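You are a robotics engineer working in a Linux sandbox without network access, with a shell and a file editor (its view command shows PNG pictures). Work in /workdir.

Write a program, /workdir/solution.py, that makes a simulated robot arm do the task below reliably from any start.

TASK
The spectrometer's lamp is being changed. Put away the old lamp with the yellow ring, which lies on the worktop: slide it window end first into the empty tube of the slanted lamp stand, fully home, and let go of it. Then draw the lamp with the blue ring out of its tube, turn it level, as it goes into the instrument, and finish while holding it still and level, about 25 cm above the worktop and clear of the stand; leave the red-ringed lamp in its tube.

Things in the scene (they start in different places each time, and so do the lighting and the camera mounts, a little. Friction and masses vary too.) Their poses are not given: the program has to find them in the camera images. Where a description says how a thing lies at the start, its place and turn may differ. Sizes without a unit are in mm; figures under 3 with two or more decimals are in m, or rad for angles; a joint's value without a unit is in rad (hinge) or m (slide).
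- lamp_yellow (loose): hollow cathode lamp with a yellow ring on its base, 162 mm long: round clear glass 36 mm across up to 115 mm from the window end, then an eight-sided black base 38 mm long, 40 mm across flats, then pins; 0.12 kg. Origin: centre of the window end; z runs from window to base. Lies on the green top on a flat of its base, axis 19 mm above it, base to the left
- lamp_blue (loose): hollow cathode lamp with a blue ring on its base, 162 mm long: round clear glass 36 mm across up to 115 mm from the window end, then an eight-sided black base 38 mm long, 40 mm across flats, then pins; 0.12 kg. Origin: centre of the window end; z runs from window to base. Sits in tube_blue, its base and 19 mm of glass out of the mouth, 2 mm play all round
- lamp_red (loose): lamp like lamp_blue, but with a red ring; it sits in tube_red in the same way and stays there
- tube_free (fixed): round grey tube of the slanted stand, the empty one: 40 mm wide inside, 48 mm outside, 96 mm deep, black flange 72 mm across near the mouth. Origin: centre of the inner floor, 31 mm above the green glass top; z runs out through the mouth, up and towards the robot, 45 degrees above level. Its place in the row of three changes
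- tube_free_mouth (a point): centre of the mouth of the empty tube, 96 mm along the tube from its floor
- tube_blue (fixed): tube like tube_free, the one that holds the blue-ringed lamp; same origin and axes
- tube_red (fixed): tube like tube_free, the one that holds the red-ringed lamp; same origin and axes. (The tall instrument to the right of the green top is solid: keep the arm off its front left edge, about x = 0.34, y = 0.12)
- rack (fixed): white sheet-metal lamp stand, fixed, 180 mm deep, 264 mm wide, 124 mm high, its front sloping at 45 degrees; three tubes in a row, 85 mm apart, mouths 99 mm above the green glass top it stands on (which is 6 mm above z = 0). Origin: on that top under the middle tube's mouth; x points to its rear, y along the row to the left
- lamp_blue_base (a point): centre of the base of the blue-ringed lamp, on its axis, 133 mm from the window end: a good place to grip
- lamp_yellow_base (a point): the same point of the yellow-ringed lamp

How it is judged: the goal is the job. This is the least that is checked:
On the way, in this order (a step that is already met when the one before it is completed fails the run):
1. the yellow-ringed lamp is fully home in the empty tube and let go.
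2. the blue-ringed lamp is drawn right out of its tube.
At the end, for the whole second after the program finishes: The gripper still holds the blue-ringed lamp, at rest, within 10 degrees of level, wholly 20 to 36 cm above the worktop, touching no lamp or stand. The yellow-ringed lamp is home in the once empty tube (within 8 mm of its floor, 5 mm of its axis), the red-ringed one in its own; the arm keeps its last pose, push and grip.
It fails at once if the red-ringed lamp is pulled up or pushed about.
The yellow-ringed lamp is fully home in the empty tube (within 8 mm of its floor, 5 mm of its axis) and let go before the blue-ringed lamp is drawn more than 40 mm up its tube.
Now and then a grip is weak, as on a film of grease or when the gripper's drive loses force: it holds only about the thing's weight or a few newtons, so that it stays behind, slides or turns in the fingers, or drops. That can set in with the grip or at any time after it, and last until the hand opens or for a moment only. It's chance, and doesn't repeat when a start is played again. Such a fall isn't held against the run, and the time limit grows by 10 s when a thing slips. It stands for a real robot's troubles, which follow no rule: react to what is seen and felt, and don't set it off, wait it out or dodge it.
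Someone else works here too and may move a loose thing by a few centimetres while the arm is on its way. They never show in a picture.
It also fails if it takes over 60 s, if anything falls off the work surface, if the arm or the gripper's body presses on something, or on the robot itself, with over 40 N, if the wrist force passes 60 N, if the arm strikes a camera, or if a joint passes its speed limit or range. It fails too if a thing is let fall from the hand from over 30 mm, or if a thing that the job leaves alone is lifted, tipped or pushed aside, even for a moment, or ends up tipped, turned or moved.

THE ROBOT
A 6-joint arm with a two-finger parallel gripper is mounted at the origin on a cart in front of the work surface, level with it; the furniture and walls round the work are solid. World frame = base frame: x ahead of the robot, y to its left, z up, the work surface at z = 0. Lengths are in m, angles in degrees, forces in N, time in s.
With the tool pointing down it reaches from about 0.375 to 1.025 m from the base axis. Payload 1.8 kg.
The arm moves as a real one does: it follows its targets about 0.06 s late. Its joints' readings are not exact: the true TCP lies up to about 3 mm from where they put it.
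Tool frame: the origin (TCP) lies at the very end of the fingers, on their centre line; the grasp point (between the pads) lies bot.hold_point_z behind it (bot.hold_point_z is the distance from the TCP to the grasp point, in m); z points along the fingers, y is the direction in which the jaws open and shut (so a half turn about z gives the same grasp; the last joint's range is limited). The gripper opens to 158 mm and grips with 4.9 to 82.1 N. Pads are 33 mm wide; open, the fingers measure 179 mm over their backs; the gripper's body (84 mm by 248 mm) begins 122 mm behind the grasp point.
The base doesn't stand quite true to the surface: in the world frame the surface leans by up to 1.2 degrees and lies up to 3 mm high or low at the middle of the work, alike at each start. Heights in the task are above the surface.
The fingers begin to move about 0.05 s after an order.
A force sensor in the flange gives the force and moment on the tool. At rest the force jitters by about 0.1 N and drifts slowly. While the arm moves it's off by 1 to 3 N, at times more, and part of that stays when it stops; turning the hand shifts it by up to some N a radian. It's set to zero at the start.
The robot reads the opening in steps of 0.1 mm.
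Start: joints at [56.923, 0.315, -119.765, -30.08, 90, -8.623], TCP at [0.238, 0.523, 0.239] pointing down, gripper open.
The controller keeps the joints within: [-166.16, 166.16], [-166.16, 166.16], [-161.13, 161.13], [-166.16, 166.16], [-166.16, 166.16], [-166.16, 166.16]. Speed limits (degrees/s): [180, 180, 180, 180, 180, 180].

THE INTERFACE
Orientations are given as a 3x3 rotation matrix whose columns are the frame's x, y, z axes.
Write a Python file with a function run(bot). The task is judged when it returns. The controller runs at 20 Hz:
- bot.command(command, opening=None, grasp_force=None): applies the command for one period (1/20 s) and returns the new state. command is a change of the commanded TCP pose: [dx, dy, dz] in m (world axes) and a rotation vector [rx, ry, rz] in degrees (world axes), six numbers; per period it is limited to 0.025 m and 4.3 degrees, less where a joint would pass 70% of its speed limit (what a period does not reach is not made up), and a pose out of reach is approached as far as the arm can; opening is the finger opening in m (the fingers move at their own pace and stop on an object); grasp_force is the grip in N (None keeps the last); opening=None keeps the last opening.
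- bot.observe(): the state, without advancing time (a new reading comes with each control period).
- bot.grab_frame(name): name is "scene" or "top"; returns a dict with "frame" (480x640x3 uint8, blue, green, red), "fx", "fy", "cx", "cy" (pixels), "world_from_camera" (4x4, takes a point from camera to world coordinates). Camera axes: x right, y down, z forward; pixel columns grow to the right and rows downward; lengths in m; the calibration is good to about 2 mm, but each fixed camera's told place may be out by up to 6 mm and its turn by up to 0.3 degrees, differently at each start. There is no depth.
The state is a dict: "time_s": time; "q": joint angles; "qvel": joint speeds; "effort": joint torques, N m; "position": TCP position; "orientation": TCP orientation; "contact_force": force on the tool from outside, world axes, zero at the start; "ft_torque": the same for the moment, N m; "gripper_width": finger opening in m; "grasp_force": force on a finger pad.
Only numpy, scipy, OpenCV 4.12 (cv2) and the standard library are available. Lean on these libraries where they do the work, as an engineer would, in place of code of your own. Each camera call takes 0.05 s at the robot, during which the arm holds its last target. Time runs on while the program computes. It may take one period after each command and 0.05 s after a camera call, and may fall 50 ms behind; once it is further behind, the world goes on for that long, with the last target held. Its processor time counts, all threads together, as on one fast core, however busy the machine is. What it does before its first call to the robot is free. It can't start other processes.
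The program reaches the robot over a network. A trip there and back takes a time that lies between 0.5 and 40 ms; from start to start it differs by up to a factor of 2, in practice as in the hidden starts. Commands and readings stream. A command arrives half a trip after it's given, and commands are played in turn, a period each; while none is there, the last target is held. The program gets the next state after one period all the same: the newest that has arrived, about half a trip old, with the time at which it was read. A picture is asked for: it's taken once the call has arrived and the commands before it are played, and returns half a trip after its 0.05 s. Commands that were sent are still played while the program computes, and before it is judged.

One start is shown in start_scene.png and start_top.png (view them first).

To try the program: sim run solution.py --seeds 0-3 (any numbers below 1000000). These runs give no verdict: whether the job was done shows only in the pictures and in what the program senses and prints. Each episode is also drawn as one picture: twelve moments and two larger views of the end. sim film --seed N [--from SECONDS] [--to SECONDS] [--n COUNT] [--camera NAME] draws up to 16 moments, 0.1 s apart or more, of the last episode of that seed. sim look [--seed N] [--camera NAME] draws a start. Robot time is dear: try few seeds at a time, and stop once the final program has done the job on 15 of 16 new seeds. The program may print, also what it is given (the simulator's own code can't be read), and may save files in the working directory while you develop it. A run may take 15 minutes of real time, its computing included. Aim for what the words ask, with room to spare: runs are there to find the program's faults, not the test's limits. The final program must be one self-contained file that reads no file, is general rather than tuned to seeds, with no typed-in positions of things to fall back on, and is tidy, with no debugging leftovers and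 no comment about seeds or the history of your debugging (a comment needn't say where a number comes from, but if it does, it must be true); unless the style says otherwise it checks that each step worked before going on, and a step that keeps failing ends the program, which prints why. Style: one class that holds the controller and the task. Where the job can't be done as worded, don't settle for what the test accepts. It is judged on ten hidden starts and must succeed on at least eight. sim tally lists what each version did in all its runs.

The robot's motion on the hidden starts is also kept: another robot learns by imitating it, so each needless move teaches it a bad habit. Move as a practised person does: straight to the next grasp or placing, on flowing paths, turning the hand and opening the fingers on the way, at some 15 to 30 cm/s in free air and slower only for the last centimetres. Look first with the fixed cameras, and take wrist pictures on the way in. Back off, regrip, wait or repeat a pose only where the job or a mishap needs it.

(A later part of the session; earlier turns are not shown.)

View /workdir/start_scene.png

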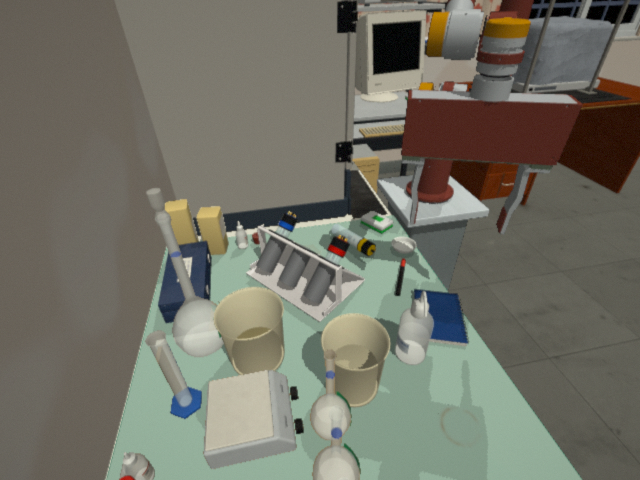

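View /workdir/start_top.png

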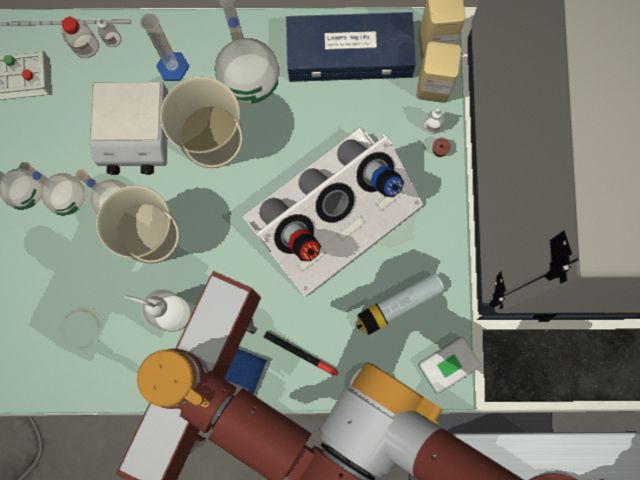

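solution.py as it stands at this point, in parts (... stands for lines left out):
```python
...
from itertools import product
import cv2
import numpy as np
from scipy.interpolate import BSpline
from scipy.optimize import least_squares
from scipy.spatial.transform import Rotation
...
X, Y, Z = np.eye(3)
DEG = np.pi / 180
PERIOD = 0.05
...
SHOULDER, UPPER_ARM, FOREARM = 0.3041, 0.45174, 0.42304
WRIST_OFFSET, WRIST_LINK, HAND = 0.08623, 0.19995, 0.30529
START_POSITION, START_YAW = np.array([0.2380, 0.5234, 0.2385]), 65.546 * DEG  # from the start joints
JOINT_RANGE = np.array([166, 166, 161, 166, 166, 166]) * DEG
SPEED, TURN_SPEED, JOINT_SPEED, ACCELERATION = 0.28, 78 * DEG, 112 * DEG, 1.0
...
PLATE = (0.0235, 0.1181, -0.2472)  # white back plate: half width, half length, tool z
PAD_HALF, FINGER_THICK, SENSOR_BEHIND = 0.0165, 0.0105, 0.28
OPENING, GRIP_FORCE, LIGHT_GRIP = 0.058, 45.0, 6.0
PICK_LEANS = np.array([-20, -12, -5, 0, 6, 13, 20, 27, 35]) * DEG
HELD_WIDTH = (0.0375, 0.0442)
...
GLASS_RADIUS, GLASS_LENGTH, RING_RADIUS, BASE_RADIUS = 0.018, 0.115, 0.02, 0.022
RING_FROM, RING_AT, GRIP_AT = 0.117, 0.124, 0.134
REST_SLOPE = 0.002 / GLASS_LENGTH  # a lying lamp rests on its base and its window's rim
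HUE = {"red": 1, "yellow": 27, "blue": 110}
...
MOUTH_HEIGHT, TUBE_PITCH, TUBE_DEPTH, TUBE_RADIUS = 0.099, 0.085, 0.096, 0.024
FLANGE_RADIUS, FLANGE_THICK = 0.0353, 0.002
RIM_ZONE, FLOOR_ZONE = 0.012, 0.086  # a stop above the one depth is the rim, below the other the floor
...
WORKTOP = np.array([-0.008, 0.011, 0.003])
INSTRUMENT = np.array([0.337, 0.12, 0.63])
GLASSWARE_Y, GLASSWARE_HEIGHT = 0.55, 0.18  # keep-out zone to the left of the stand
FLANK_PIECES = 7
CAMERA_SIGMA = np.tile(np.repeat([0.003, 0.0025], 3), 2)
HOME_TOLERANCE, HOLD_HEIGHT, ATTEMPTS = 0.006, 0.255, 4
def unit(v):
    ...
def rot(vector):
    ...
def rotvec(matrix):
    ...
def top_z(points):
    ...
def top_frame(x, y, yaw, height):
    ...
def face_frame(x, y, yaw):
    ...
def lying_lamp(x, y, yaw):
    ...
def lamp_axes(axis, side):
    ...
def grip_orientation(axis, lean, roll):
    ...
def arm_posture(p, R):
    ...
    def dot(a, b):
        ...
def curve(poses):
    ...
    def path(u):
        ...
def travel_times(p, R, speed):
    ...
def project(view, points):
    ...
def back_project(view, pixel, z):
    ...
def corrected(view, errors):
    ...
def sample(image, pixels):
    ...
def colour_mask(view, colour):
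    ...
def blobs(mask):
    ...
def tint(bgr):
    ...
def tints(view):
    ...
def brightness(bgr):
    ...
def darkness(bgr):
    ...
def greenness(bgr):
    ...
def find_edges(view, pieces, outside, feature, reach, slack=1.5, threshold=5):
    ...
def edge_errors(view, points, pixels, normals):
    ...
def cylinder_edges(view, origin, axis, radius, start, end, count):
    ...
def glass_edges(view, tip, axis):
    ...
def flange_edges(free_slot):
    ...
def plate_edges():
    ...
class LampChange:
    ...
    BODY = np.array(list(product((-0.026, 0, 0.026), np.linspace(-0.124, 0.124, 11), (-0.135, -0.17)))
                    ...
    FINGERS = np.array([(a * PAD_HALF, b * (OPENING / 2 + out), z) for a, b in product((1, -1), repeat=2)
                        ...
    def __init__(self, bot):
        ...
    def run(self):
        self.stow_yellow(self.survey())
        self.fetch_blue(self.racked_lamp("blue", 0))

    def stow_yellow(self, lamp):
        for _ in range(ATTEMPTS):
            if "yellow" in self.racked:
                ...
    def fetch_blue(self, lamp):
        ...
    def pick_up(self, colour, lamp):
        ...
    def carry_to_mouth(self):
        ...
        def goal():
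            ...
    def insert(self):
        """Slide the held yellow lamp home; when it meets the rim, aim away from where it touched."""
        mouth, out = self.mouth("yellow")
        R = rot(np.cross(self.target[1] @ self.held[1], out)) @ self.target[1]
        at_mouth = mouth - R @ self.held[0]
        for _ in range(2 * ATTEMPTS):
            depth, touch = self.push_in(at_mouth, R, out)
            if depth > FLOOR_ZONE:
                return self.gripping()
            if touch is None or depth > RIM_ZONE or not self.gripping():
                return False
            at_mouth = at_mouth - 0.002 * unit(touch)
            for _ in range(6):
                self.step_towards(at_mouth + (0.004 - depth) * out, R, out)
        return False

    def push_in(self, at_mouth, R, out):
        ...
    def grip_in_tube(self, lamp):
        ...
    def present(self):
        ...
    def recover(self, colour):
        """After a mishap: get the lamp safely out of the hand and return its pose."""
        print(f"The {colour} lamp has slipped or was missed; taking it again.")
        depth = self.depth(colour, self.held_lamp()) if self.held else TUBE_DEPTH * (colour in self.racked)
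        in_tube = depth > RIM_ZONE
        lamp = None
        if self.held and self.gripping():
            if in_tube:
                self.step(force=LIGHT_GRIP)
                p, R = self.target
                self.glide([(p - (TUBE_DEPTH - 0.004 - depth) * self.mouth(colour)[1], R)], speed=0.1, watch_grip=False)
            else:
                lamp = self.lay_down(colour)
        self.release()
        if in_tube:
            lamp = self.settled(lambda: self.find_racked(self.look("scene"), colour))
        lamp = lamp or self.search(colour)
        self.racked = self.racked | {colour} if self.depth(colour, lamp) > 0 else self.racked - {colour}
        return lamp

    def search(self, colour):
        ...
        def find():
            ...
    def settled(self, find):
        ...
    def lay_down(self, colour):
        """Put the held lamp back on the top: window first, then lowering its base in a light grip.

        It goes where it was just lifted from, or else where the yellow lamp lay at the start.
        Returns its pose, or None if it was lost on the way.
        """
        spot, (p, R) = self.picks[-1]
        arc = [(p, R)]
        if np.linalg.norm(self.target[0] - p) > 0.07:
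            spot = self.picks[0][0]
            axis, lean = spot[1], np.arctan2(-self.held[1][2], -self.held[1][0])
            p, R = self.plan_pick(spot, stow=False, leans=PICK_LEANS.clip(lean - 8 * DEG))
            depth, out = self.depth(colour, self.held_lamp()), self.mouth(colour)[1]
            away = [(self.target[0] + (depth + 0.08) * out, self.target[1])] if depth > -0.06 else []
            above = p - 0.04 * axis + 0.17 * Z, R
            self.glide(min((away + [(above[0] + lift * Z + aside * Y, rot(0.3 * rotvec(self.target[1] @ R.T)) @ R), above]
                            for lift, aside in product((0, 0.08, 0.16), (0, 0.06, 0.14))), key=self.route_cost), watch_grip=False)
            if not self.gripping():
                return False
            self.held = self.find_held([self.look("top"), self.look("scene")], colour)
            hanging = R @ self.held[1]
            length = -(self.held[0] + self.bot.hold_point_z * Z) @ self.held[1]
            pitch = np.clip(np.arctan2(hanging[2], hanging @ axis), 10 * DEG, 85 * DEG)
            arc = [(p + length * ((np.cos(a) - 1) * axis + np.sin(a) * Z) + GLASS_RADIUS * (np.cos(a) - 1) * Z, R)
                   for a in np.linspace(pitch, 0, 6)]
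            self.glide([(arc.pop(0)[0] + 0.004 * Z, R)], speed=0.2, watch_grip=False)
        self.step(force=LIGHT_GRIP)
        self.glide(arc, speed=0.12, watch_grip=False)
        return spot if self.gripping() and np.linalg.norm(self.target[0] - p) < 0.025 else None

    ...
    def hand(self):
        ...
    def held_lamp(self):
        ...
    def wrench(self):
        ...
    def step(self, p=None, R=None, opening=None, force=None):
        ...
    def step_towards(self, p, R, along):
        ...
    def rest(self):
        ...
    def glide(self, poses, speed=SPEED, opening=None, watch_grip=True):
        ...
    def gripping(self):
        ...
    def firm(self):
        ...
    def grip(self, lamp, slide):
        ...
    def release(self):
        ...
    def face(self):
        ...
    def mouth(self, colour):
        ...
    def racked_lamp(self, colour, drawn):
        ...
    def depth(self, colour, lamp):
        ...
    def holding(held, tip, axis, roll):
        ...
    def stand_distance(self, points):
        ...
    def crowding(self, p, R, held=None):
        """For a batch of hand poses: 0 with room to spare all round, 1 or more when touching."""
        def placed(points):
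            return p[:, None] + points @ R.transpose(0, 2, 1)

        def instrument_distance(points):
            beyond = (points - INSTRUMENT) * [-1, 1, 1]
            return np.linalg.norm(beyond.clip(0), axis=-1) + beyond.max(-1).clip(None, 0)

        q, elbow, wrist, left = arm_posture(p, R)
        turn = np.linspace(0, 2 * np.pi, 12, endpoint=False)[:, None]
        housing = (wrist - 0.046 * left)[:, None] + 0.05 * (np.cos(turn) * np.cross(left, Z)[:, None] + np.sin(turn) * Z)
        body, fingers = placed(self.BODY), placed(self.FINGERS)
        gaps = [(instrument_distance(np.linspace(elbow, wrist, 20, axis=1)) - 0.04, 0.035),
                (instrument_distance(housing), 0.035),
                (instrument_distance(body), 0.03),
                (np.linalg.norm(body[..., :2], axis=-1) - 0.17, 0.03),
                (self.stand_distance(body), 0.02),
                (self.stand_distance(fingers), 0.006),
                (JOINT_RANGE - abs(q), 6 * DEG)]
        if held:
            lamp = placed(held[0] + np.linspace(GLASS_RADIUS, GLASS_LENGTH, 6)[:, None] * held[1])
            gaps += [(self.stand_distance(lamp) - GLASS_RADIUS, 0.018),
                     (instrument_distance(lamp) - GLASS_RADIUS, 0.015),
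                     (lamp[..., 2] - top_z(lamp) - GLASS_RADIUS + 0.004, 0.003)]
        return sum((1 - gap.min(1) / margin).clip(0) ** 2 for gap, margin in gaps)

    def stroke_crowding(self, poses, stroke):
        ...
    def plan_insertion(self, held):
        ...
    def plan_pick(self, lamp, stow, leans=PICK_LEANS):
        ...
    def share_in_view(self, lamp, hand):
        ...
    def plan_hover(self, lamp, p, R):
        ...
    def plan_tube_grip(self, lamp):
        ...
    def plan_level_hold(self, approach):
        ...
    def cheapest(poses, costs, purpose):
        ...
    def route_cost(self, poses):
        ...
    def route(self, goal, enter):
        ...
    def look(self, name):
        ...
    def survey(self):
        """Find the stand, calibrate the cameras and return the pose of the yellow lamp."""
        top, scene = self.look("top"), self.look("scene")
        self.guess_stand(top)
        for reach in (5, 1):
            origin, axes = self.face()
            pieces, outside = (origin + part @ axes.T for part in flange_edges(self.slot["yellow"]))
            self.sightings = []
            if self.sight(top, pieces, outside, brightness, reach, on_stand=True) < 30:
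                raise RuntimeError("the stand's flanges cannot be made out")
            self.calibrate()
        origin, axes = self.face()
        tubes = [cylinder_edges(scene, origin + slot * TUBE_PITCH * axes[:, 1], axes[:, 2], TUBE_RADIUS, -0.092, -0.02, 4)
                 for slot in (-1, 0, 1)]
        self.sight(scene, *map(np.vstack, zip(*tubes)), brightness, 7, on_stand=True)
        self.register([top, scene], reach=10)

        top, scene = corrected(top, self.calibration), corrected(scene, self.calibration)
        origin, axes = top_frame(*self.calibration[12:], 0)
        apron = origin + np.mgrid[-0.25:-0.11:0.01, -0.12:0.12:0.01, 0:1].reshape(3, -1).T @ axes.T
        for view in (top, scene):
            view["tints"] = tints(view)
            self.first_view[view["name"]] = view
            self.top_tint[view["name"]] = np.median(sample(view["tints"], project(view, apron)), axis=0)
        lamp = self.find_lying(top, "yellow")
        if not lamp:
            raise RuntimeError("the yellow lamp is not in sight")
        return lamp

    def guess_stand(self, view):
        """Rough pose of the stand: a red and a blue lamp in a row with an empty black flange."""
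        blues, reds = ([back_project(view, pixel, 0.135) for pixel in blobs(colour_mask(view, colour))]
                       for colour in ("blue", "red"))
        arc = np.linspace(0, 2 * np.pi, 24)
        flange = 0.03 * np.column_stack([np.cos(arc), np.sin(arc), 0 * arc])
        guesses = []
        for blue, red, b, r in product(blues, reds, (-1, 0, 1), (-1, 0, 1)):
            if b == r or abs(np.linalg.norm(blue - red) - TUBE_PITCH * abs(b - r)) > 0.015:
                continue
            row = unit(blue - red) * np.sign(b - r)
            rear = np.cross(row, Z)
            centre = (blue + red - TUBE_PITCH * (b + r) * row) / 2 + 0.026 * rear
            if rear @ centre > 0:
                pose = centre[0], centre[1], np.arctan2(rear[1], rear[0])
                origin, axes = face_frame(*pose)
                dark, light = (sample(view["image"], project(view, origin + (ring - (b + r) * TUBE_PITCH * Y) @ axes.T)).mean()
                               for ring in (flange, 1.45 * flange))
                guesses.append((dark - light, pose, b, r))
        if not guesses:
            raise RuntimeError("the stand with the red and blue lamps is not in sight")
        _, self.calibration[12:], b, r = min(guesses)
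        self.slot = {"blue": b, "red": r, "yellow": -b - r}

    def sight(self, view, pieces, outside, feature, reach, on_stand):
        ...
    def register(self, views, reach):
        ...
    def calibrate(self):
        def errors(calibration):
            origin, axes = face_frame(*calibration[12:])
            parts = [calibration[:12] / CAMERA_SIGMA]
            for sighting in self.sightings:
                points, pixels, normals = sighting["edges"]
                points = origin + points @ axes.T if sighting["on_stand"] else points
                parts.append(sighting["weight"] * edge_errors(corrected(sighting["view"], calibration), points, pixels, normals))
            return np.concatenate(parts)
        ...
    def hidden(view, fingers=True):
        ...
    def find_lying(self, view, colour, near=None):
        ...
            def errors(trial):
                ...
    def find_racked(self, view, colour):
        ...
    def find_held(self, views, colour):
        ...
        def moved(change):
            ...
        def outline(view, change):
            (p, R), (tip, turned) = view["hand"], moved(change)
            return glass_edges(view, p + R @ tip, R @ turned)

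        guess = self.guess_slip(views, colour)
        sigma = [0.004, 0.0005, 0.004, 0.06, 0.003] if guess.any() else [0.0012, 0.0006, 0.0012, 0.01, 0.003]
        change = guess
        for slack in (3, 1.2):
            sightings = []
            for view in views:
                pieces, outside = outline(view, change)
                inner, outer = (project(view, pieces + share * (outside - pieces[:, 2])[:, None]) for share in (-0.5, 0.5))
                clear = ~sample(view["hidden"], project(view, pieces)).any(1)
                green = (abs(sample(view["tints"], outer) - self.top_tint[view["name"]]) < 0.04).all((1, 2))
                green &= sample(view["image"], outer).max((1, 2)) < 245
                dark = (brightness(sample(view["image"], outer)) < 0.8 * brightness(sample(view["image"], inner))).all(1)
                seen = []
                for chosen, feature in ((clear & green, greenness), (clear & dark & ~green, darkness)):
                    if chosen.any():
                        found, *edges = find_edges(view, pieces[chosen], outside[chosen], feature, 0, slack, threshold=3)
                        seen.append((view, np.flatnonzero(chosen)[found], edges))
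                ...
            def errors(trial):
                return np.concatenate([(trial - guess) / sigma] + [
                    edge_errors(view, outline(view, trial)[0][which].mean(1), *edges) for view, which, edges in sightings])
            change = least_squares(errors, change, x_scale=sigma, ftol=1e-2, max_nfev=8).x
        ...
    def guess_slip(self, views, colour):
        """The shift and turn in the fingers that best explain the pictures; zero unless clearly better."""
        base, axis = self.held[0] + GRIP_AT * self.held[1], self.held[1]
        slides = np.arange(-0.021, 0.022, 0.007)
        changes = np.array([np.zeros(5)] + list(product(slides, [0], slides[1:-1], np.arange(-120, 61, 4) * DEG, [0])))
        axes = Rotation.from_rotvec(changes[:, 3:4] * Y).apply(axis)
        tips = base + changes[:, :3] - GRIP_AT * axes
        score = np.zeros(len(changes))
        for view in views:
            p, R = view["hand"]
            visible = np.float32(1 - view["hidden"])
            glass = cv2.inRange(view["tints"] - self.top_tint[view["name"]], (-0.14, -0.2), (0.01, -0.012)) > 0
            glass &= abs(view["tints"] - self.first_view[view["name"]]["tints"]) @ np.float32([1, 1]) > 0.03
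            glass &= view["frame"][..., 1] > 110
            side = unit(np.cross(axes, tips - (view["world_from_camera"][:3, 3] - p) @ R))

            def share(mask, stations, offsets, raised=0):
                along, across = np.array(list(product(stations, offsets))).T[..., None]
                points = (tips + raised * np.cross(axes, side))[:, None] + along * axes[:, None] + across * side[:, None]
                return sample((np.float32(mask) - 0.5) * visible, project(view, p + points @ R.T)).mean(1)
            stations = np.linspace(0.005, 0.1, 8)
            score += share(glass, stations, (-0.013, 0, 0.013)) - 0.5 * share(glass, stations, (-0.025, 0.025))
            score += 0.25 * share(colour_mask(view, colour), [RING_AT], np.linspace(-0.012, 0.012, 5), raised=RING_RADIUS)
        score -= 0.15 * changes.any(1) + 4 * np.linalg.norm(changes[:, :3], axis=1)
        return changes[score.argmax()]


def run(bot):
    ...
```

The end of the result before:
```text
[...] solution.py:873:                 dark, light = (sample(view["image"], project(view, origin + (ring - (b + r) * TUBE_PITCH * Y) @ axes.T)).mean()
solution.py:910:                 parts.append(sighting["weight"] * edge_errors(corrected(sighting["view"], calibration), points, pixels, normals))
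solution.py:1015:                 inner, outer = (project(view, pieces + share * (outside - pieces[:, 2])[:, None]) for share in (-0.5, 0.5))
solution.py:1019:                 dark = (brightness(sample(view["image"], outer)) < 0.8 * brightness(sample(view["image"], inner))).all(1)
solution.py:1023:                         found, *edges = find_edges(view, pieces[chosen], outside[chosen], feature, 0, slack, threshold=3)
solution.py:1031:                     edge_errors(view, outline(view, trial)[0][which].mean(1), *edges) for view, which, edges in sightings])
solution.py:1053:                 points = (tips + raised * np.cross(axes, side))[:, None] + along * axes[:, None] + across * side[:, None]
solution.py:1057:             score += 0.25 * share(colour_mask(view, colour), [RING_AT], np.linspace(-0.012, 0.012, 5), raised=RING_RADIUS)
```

```bash
cd /workdir; python3 - <<'E'
exec(open('p.py').read())
between('''        if self.held and self.gripping():
            if in_tube:''','''        lamp = lamp or self.search''','''        if self.held and self.gripping() and in_tube:
            lamp = self.racked_lamp(colour, 0)
            if depth < FLOOR_ZONE:
                self.step(force=LIGHT_GRIP)
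                back = (TUBE_DEPTH - 0.004 - depth) * self.mouth(colour)[1]
                self.glide([(self.target[0] - back, self.target[1])], speed=0.1, watch_grip=False)
        elif self.held and self.gripping():
            lamp = self.lay_down(colour)
        elif self.held and not in_tube and np.linalg.norm(self.target[0] - self.picks[-1][1][0]) < 0.13:
            lamp = self.picks[-1][0]  # it stayed behind; the next pick looks for it there
        self.release()
        if in_tube:
            seen = self.settled(lambda: self.find_racked(self.look("scene"), colour))
            lamp = seen or (lamp if colour == "blue" else None)  # the yellow one must be seen to be home
''')
rep('''            self.glide(min((away + [(above[0] + lift * Z + aside * Y, rot(0.3 * rotvec(self.target[1] @ R.T)) @ R), above]
                            for lift, aside in product((0, 0.08, 0.16), (0, 0.06, 0.14))), key=self.route_cost), watch_grip=False)
            if not self.gripping():
                return False''','''            partly = rot(0.3 * rotvec(self.target[1] @ R.T)) @ R
            routes = [away + [(above[0] + lift * Z + aside * Y, partly), above]
                      for lift, aside in product((0, 0.08, 0.16), (0, 0.06, 0.14))]
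            self.glide(min(routes, key=self.route_cost), watch_grip=False)
            if not self.gripping():
                return None''')
rep('''        housing = (wrist - 0.046 * left)[:, None] + 0.05 * (np.cos(turn) * np.cross(left, Z)[:, None] + np.sin(turn) * Z)''','''        rim = np.cos(turn) * np.cross(left, Z)[:, None] + np.sin(turn) * Z
        housing = (wrist - 0.046 * left)[:, None] + 0.05 * rim''')
rep('''axes[:, 2], TUBE_RADIUS, -0.092, -0.02, 4)
                 for slot''','''axes[:, 2],
                                TUBE_RADIUS, -0.092, -0.02, 4) for slot''')
rep('''                dark, light = (sample(view["image"], project(view, origin + (ring - (b + r) * TUBE_PITCH * Y) @ axes.T)).mean()''','''                mouth = origin - (b + r) * TUBE_PITCH * axes[:, 1]
                dark, light = (sample(view["image"], project(view, mouth + ring @ axes.T)).mean()''')
rep('''                parts.append(sighting["weight"] * edge_errors(corrected(sighting["view"], calibration), points''','''                view = corrected(sighting["view"], calibration)
                parts.append(sighting["weight"] * edge_errors(view, points''')
rep('''                inner, outer = (project(view, pieces + share * (outside - pieces[:, 2])[:, None]) for share in (-0.5, 0.5))''','''                outwards = 0.5 * (outside - pieces[:, 2])[:, None]
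                inner, outer = project(view, pieces - outwards), project(view, pieces + outwards)
                within, beyond = sample(view["image"], inner), sample(view["image"], outer)''')
rep('''green &= sample(view["image"], outer).max''','''green &= beyond.max''')
rep('''brightness(sample(view["image"], outer)) < 0.8 * brightness(sample(view["image"], inner))''','''brightness(beyond) < 0.8 * brightness(within)''')
rep("feature, 0, slack, threshold=3)","feature,\n                                                   0, slack, threshold=3)")
rep("edge_errors(view, outline(view, trial)[0][which].mean(1), *edges) for","edge_errors(view, outline(view, trial)[0][which].mean(1), *edges)\n                    for")
rep("points = (tips + raised * np.cross(axes, side))[:, None] +","starts = tips + raised * np.cross(axes, side)\n                points = starts[:, None] +")
rep("np.linspace(-0.012, 0.012, 5), raised=RING_RADIUS)","np.linspace(-0.012, 0.012, 5), RING_RADIUS)")
rep('''    BODY = np''','''    # Points on the gripper's body (with its side bracket) and on the open fingers, in the tool frame.
    BODY = np''')
rep('''self.racked_lamp("blue", 0))
''','''self.racked_lamp("blue", 0))
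        tip, axis = self.held_lamp()
        print(f"Done: the blue lamp is held {tip[2] - top_z(tip):.3f} m above the top, "
              f"{abs(np.arcsin(axis[2])) / DEG:.1f} degrees off level.")
''')
rep('''            at_mouth = at_mouth - 0.002''','''            print("The yellow lamp met the rim of its tube; aiming again.")
            at_mouth = at_mouth - 0.002''')
save()
E
wc -l solution.py; python3 -m pyflakes solution.py 2>&1|head; sim run solution.py --seeds 100-107 | tee f1.log | cut -c1-220
cat > ends.py <<'E'
import sys,re,cv2,numpy as np
F=re.findall(r'picture: (\S+)',open(sys.argv[1]).read());ims=[]
for f in F:
    im=cv2.imread(f)[675:];t=cv2.resize(np.hstack([im[80:340,170:450],im[50:310,790:1070]]),None,fx=1.7,fy=1.7);cv2.putText(t,f.split('_')[-1][:-4],(5,25),0,.9,(0,0,255),2);ims.append(t)
ims+=[ims[0]*0]*(len(ims)%2)
cv2.imwrite('z1.png',np.vstack([np.hstack(ims[k:k+2]) for k in range(0,len(ims),2)]))
E
python3 ends.py f1.log
```

View /workdir/z1.png

```text
1085 solution.py
seed 100: ran (14.63 s, 0.36 s of it while the program computed)
  peaks (forces smoothed over 0.04 s; joint_speed as a share of its limit): {'wrist_N': 9.59, 'joint_speed': 0.61}
  printed:
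    Done: the blue lamp is held 0.255 m above the top, 0.1 degrees off level.
seed 101: ran (14.82 s, 0.29 s of it while the program computed)
  peaks (forces smoothed over 0.04 s; joint_speed as a share of its limit): {'wrist_N': 11.05, 'joint_speed': 0.62}
  printed:
    Done: the blue lamp is held 0.255 m above the top, 0.1 degrees off level.
seed 102: ran (15.0 s, 0.33 s of it while the program computed)
  peaks (forces smoothed over 0.04 s; joint_speed as a share of its limit): {'wrist_N': 10.19, 'joint_speed': 0.61}; upsets: ['lamp_yellow was moved 26 mm at 1.9 s']
  printed:
    Done: the blue lamp is held 0.255 m above the top, 0.0 degrees off level.
seed 103: ran (14.04 s, 0.35 s of it while the program computed)
  peaks (forces smoothed over 0.04 s; joint_speed as a share of its limit): {'wrist_N': 10.55, 'joint_speed': 0.53}; upsets: ['lamp_yellow was moved 18 mm at 1.3 s']
  printed:
    Done: the blue lamp is held 0.256 m above the top, 0.2 degrees off level.
seed 104: ran (13.97 s, 0.35 s of it while the program computed)
  peaks (forces smoothed over 0.04 s; joint_speed as a share of its limit): {'wrist_N': 9.61, 'joint_speed': 0.52}
  printed:
    Done: the blue lamp is held 0.256 m above the top, 0.4 degrees off level.
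seed 105: ran (16.0 s, 0.38 s of it while the program computed)
  peaks (forces smoothed over 0.04 s; joint_speed as a share of its limit): {'wrist_N': 10.98, 'joint_speed': 0.59}; upsets: ['lamp_yellow was moved 29 mm at 1.8 s']
  printed:
    Done: the blue lamp is held 0.254 m above the top, 0.2 degrees off level.
seed 106: ran (14.05 s, 0.34 s of it while the program computed)
  peaks (forces smoothed over 0.04 s; joint_speed as a share of its limit): {'wrist_N': 10.27, 'joint_speed': 0.6}
  printed:
    Done: the blue lamp is held 0.255 m above the top, 0.4 degrees off level.
seed 107: ran (14.27 s, 0.3 s of it while the program computed)
  peaks (forces smoothed over 0.04 s; joint_speed as a share of its limit): {'wrist_N': 12.4, 'joint_speed': 0.61}
  printed:
    Done: the blue lamp is held 0.255 m above the top, 0.1 degrees off level.
seed 100 drawn, picture: /workdir/pics/film_54_100.png
seed 101 drawn, picture: /workdir/pics/film_54_101.png
seed 102 drawn, picture: /workdir/pics/film_54_102.png
seed 103 drawn, picture: /workdir/pics/film_54_103.png
seed 104 drawn, picture: /workdir/pics/film_54_104.png
seed 105 drawn, picture: /workdir/pics/film_54_105.png
seed 106 drawn, picture: /workdir/pics/film_54_106.png
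seed 107 drawn, picture: /workdir/pics/film_54_107.png
8 run
```

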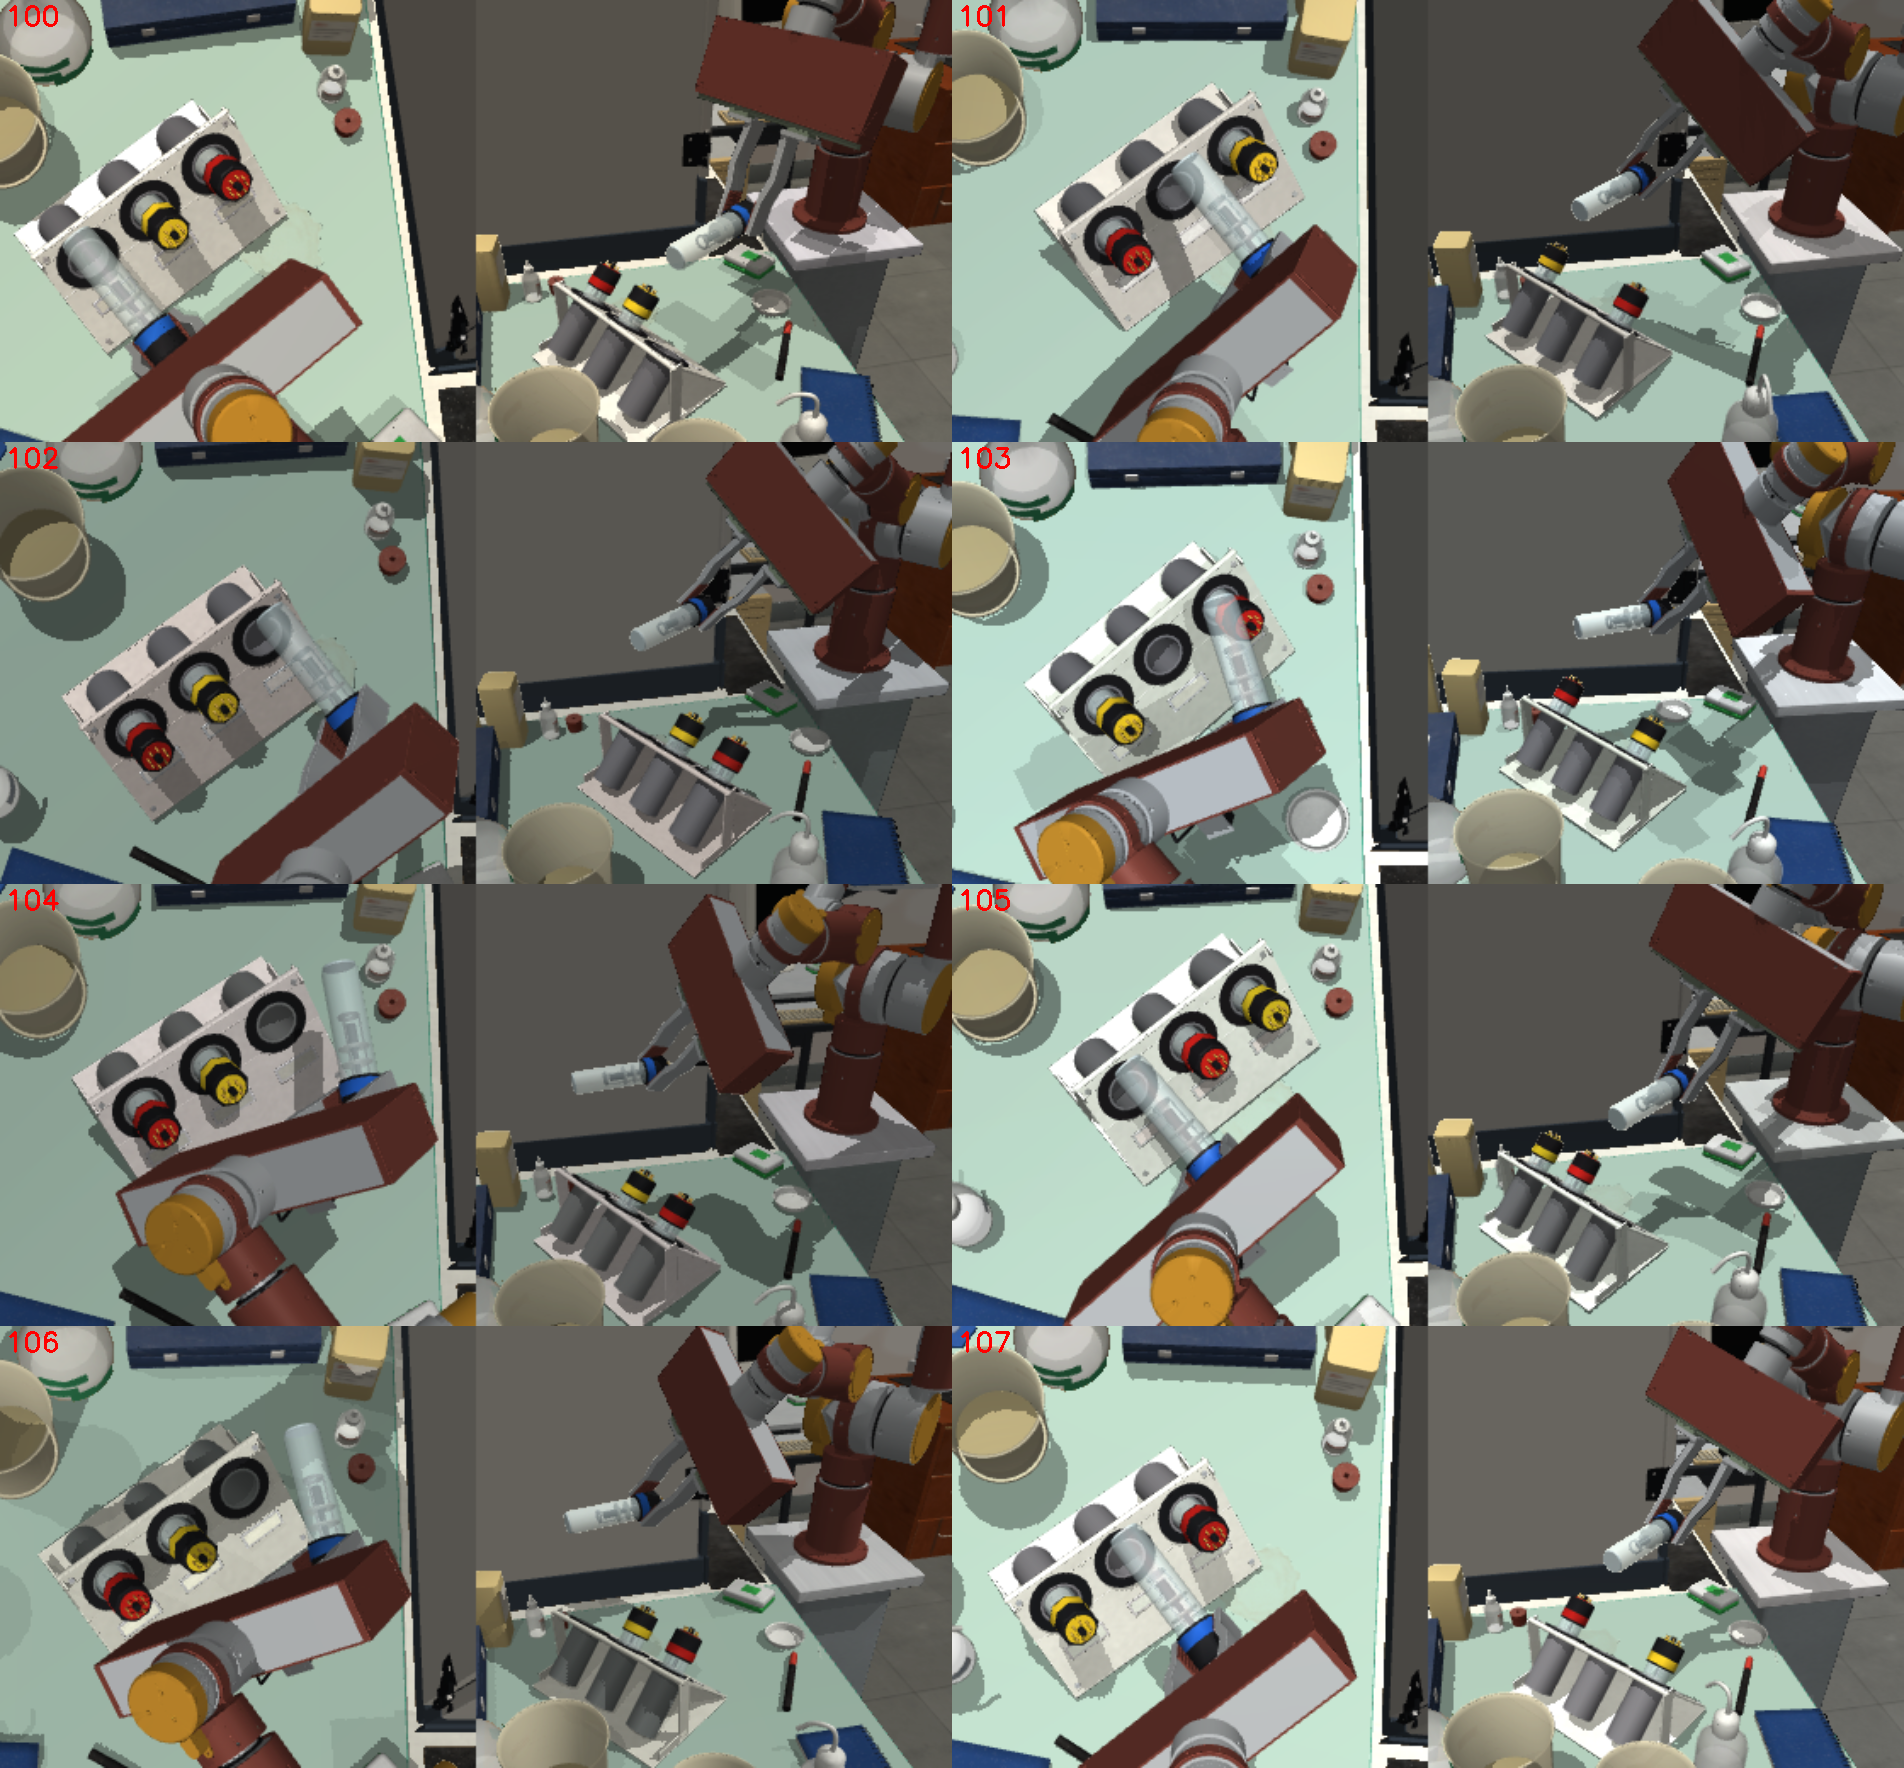

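View /workdir/pics/film_54_103.png

```bash
cd /workdir; sim run solution.py --seeds 108-115 | tee f2.log | grep -v -e drawn -e printed | cut -c1-220; python3 ends.py f2.log
```

View /workdir/z1.png

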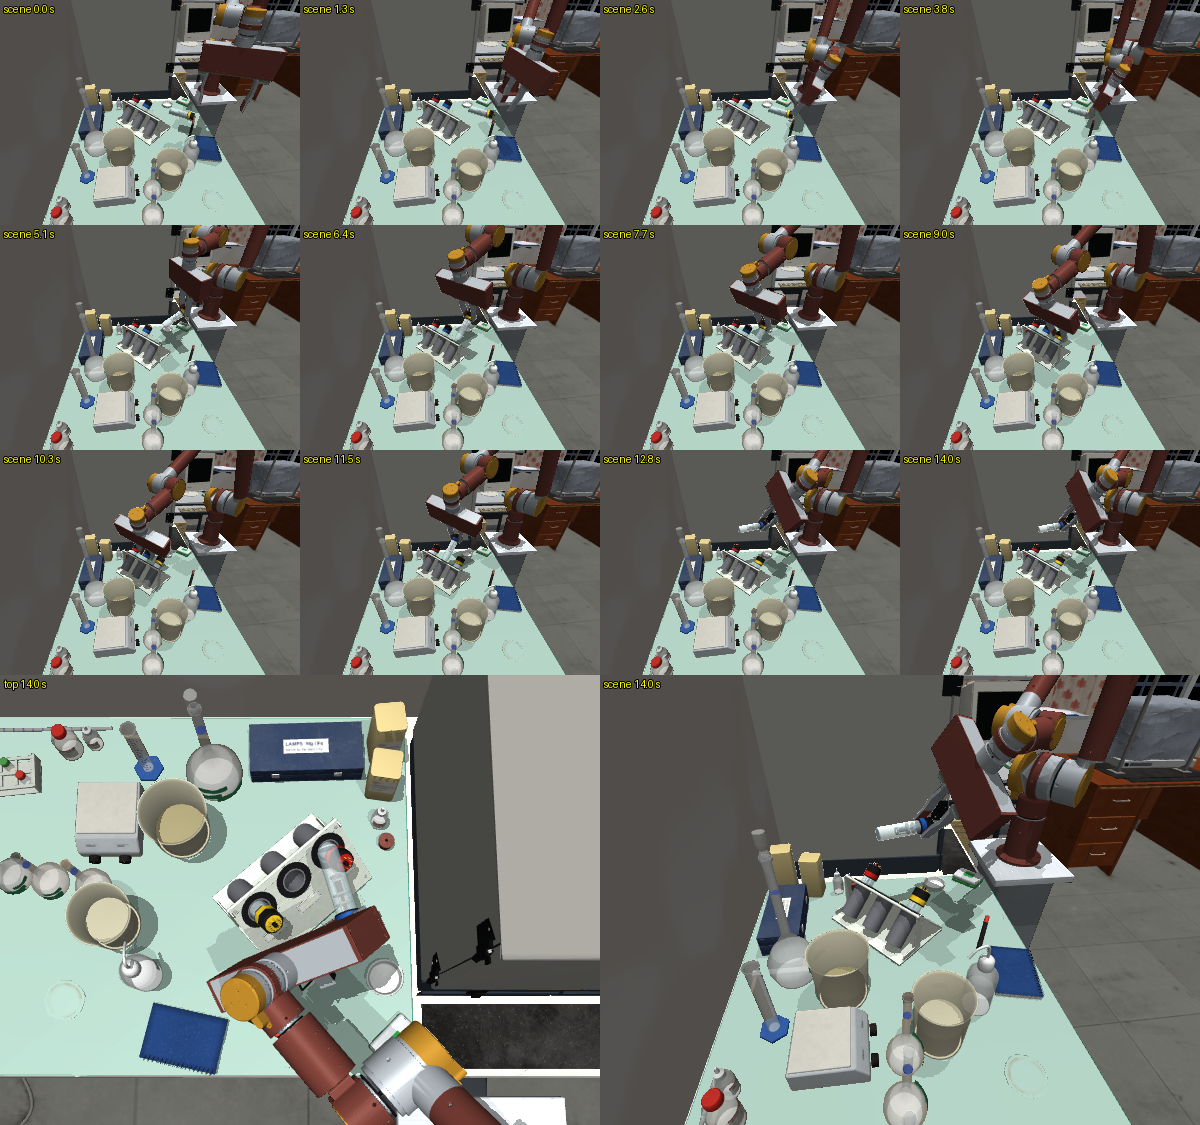

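```text
seed 108: ran (16.33 s, 0.33 s of it while the program computed)
  peaks (forces smoothed over 0.04 s; joint_speed as a share of its limit): {'wrist_N': 6.37, 'joint_speed': 0.6}; upsets: ['lamp_yellow was moved 27 mm at 1.9 s']
    Done: the blue lamp is held 0.256 m above the top, 0.1 degrees off level.
seed 109: ran (14.46 s, 0.3 s of it while the program computed)
  peaks (forces smoothed over 0.04 s; joint_speed as a share of its limit): {'wrist_N': 12.15, 'joint_speed': 0.6}
    Done: the blue lamp is held 0.256 m above the top, 0.0 degrees off level.
seed 110: ran (14.72 s, 0.31 s of it while the program computed)
  peaks (forces smoothed over 0.04 s; joint_speed as a share of its limit): {'wrist_N': 11.59, 'joint_speed': 0.41}
    Done: the blue lamp is held 0.254 m above the top, 0.1 degrees off level.
seed 111: ran (14.67 s, 0.3 s of it while the program computed)
  peaks (forces smoothed over 0.04 s; joint_speed as a share of its limit): {'wrist_N': 8.16, 'joint_speed': 0.62}
    Done: the blue lamp is held 0.256 m above the top, 0.1 degrees off level.
seed 112: ran (14.87 s, 0.31 s of it while the program computed)
  peaks (forces smoothed over 0.04 s; joint_speed as a share of its limit): {'wrist_N': 12.6, 'joint_speed': 0.5}
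    Done: the blue lamp is held 0.256 m above the top, 0.0 degrees off level.
seed 113: ran (15.11 s, 0.29 s of it while the program computed)
  peaks (forces smoothed over 0.04 s; joint_speed as a share of its limit): {'wrist_N': 7.56, 'joint_speed': 0.62}
    Done: the blue lamp is held 0.255 m above the top, 0.3 degrees off level.
seed 114: ran (14.49 s, 0.28 s of it while the program computed)
  peaks (forces smoothed over 0.04 s; joint_speed as a share of its limit): {'wrist_N': 11.38, 'joint_speed': 0.61}
    Done: the blue lamp is held 0.260 m above the top, 1.2 degrees off level.
seed 115: ran (14.97 s, 0.29 s of it while the program computed)
  peaks (forces smoothed over 0.04 s; joint_speed as a share of its limit): {'wrist_N': 10.27, 'joint_speed': 0.62}
    Done: the blue lamp is held 0.257 m above the top, 1.2 degrees off level.
8 run
```

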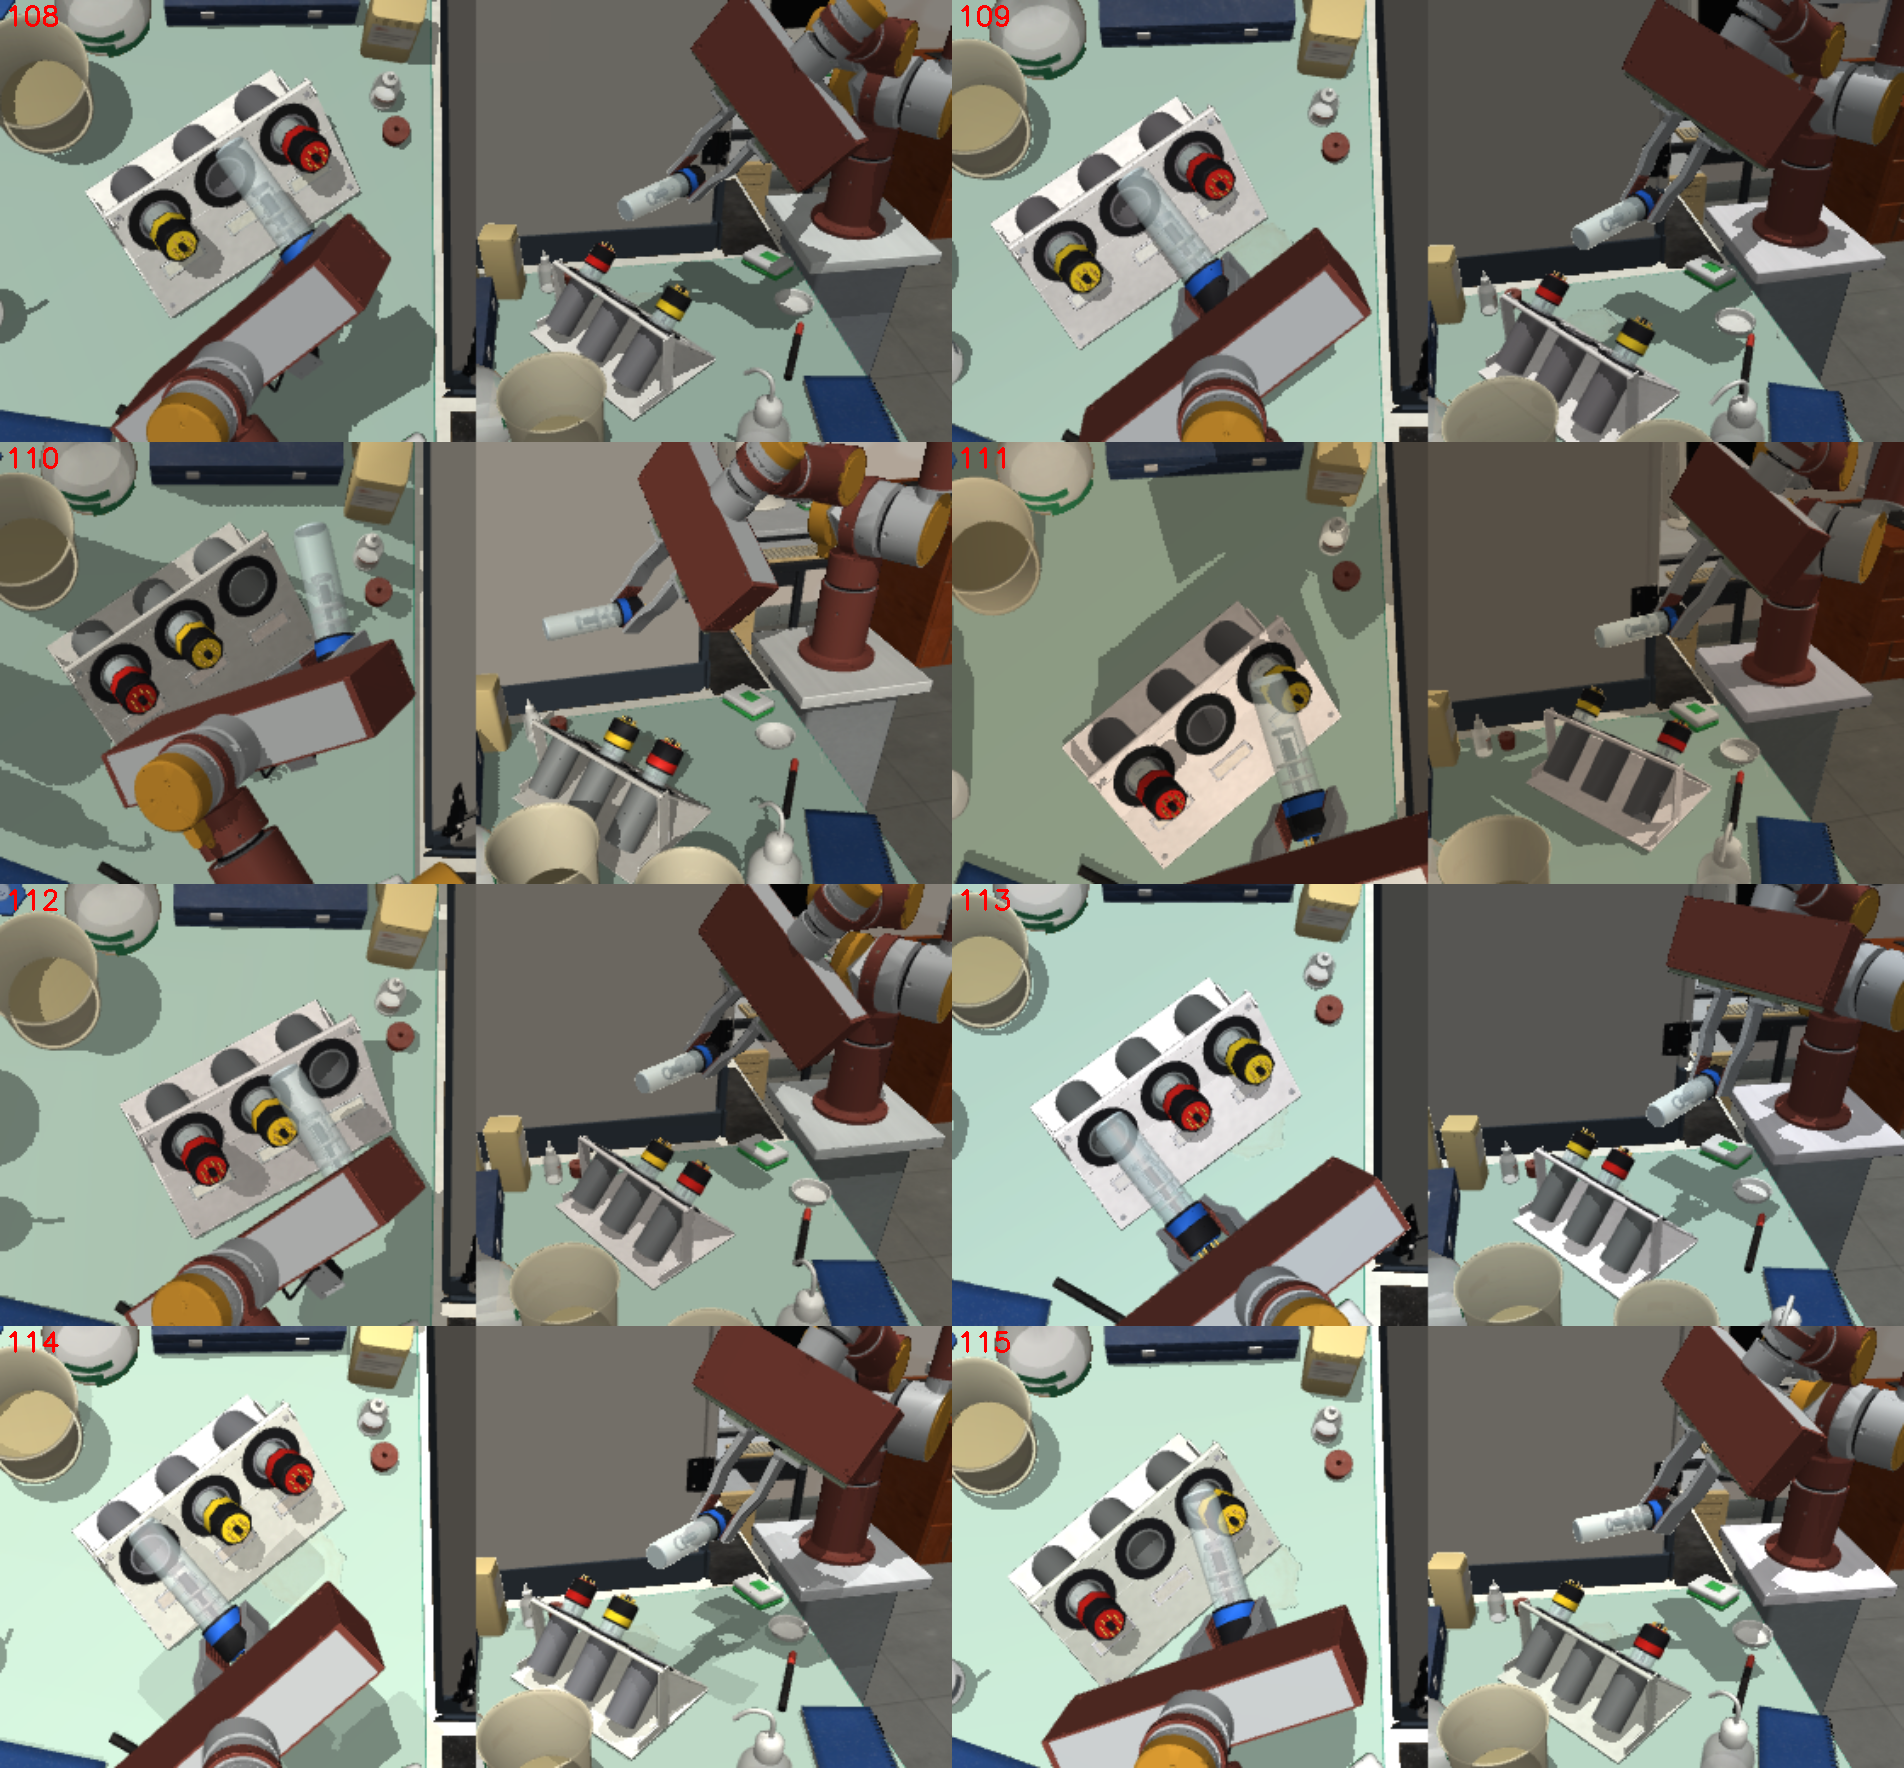

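```bash
cd /workdir; python3 - <<'E'
exec(open('off.py').read().split('for i,sl')[0])
class M(B):
    def command(s,d,opening=None,grasp_force=None):
        st=dict(s.d['s']);st['position']=st['position']+d[:3];st['orientation']=rot(d[3:]*DEG)@st['orientation']
        if opening:st['gripper_width']=opening
        s.d['s']=st;return st
for case in('blue at floor','blue half out','blue lost in tube','yellow stayed','yellow weak'):
    b=M(0);c=LampChange(b);l=c.survey();p,R=c.plan_pick(l,True);c.picks.append((l,(p,R)));col=case.split()[0];d=.04*Z
    if col=='blue':l=c.racked_lamp('blue',0);p,R=c.plan_tube_grip(l);d=l[1]*(0 if 'floor' in case else .05)
    c.held=(l[0]-p)@R,l[1]@R;c.target=p+d,R
    c.state=b.d['s']={**b.d['s'],'position':p+d,'orientation':R,'gripper_width':0 if 'lost' in case or 'stayed' in case else .04}
    print(case,'error mm',np.linalg.norm(c.recover(col)[0]-l[0])*1e3,sorted(c.racked))
E
sim tally | tail -8; grep -n -i -E 'seed|debug|pickle|open\(' solution.py; grep -c '^class' solution.py
```

```text
The blue lamp has slipped or was missed; taking it again.
blue at floor error mm 0.9999999999999761 ['blue', 'red']
The blue lamp has slipped or was missed; taking it again.
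blue half out error mm 0.9999999999999761 ['blue', 'red']
The blue lamp has slipped or was missed; taking it again.
blue lost in tube error mm 0.9999999999999761 ['blue', 'red']
The yellow lamp has slipped or was missed; taking it again.
yellow stayed error mm 0.0 ['blue', 'red']
The yellow lamp has slipped or was missed; taking it again.
yellow weak error mm 0.0 ['blue', 'red']
version 12, dev.py: 1 runs, on seeds 5; peak wrist force 7 N, highest fall 154 mm, largest shift of a thing to be left alone 30 mm
version 13, dev.py: 1 runs, on seeds 10; peak wrist force 10 N, highest fall 0 mm, largest shift of a thing to be left alone 0 mm
version 14, dev.py: 1 runs, on seeds 0; peak wrist force 13 N, highest fall 0 mm, largest shift of a thing to be left alone 0 mm
version 15, dev.py: 1 runs, on seeds 15; peak wrist force 10 N, highest fall 9 mm, largest shift of a thing to be left alone 0 mm
version 16, dev.py: 1 runs, on seeds 13; peak wrist force 10 N, highest fall 0 mm, largest shift of a thing to be left alone 0 mm
version 17, dev.py: 1 runs, on seeds 10; peak wrist force 12 N, highest fall 0 mm, largest shift of a thing to be left alone 0 mm
version 18, dev.py: 1 runs, on seeds 5; peak wrist force 16 N, highest fall 0 mm, largest shift of a thing to be left alone 0 mm
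version 19, solution.py as it stands: 16 runs, on seeds 100-115; peak wrist force 13 N, highest fall 0 mm, largest shift of a thing to be left alone 0 mm
1
```

```bash
cd /workdir; sim tally | head -12
```

```text
versions 1-7: 31 runs
version 8, dev.py: 5 runs, on seeds 2,4-7; peak wrist force 17 N, highest fall 0 mm, largest shift of a thing to be left alone 0 mm
version 9, dev.py: 1 runs, on seeds 8; peak wrist force 3 N, highest fall 106 mm, largest shift of a thing to be left alone 0 mm
version 10, dev.py: 1 runs, on seeds 6; peak wrist force 8 N, highest fall 0 mm, largest shift of a thing to be left alone 0 mm
version 11, dev.py: 1 runs, on seeds 8; peak wrist force 22 N, highest fall 72 mm, largest shift of a thing to be left alone 4 mm
version 12, dev.py: 1 runs, on seeds 5; peak wrist force 7 N, highest fall 154 mm, largest shift of a thing to be left alone 30 mm
version 13, dev.py: 1 runs, on seeds 10; peak wrist force 10 N, highest fall 0 mm, largest shift of a thing to be left alone 0 mm
version 14, dev.py: 1 runs, on seeds 0; peak wrist force 13 N, highest fall 0 mm, largest shift of a thing to be left alone 0 mm
version 15, dev.py: 1 runs, on seeds 15; peak wrist force 10 N, highest fall 9 mm, largest shift of a thing to be left alone 0 mm
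version 16, dev.py: 1 runs, on seeds 13; peak wrist force 10 N, highest fall 0 mm, largest shift of a thing to be left alone 0 mm
version 17, dev.py: 1 runs, on seeds 10; peak wrist force 12 N, highest fall 0 mm, largest shift of a thing to be left alone 0 mm
version 18, dev.py: 1 runs, on seeds 5; peak wrist force 16 N, highest fall 0 mm, largest shift of a thing to be left alone 0 mm
```

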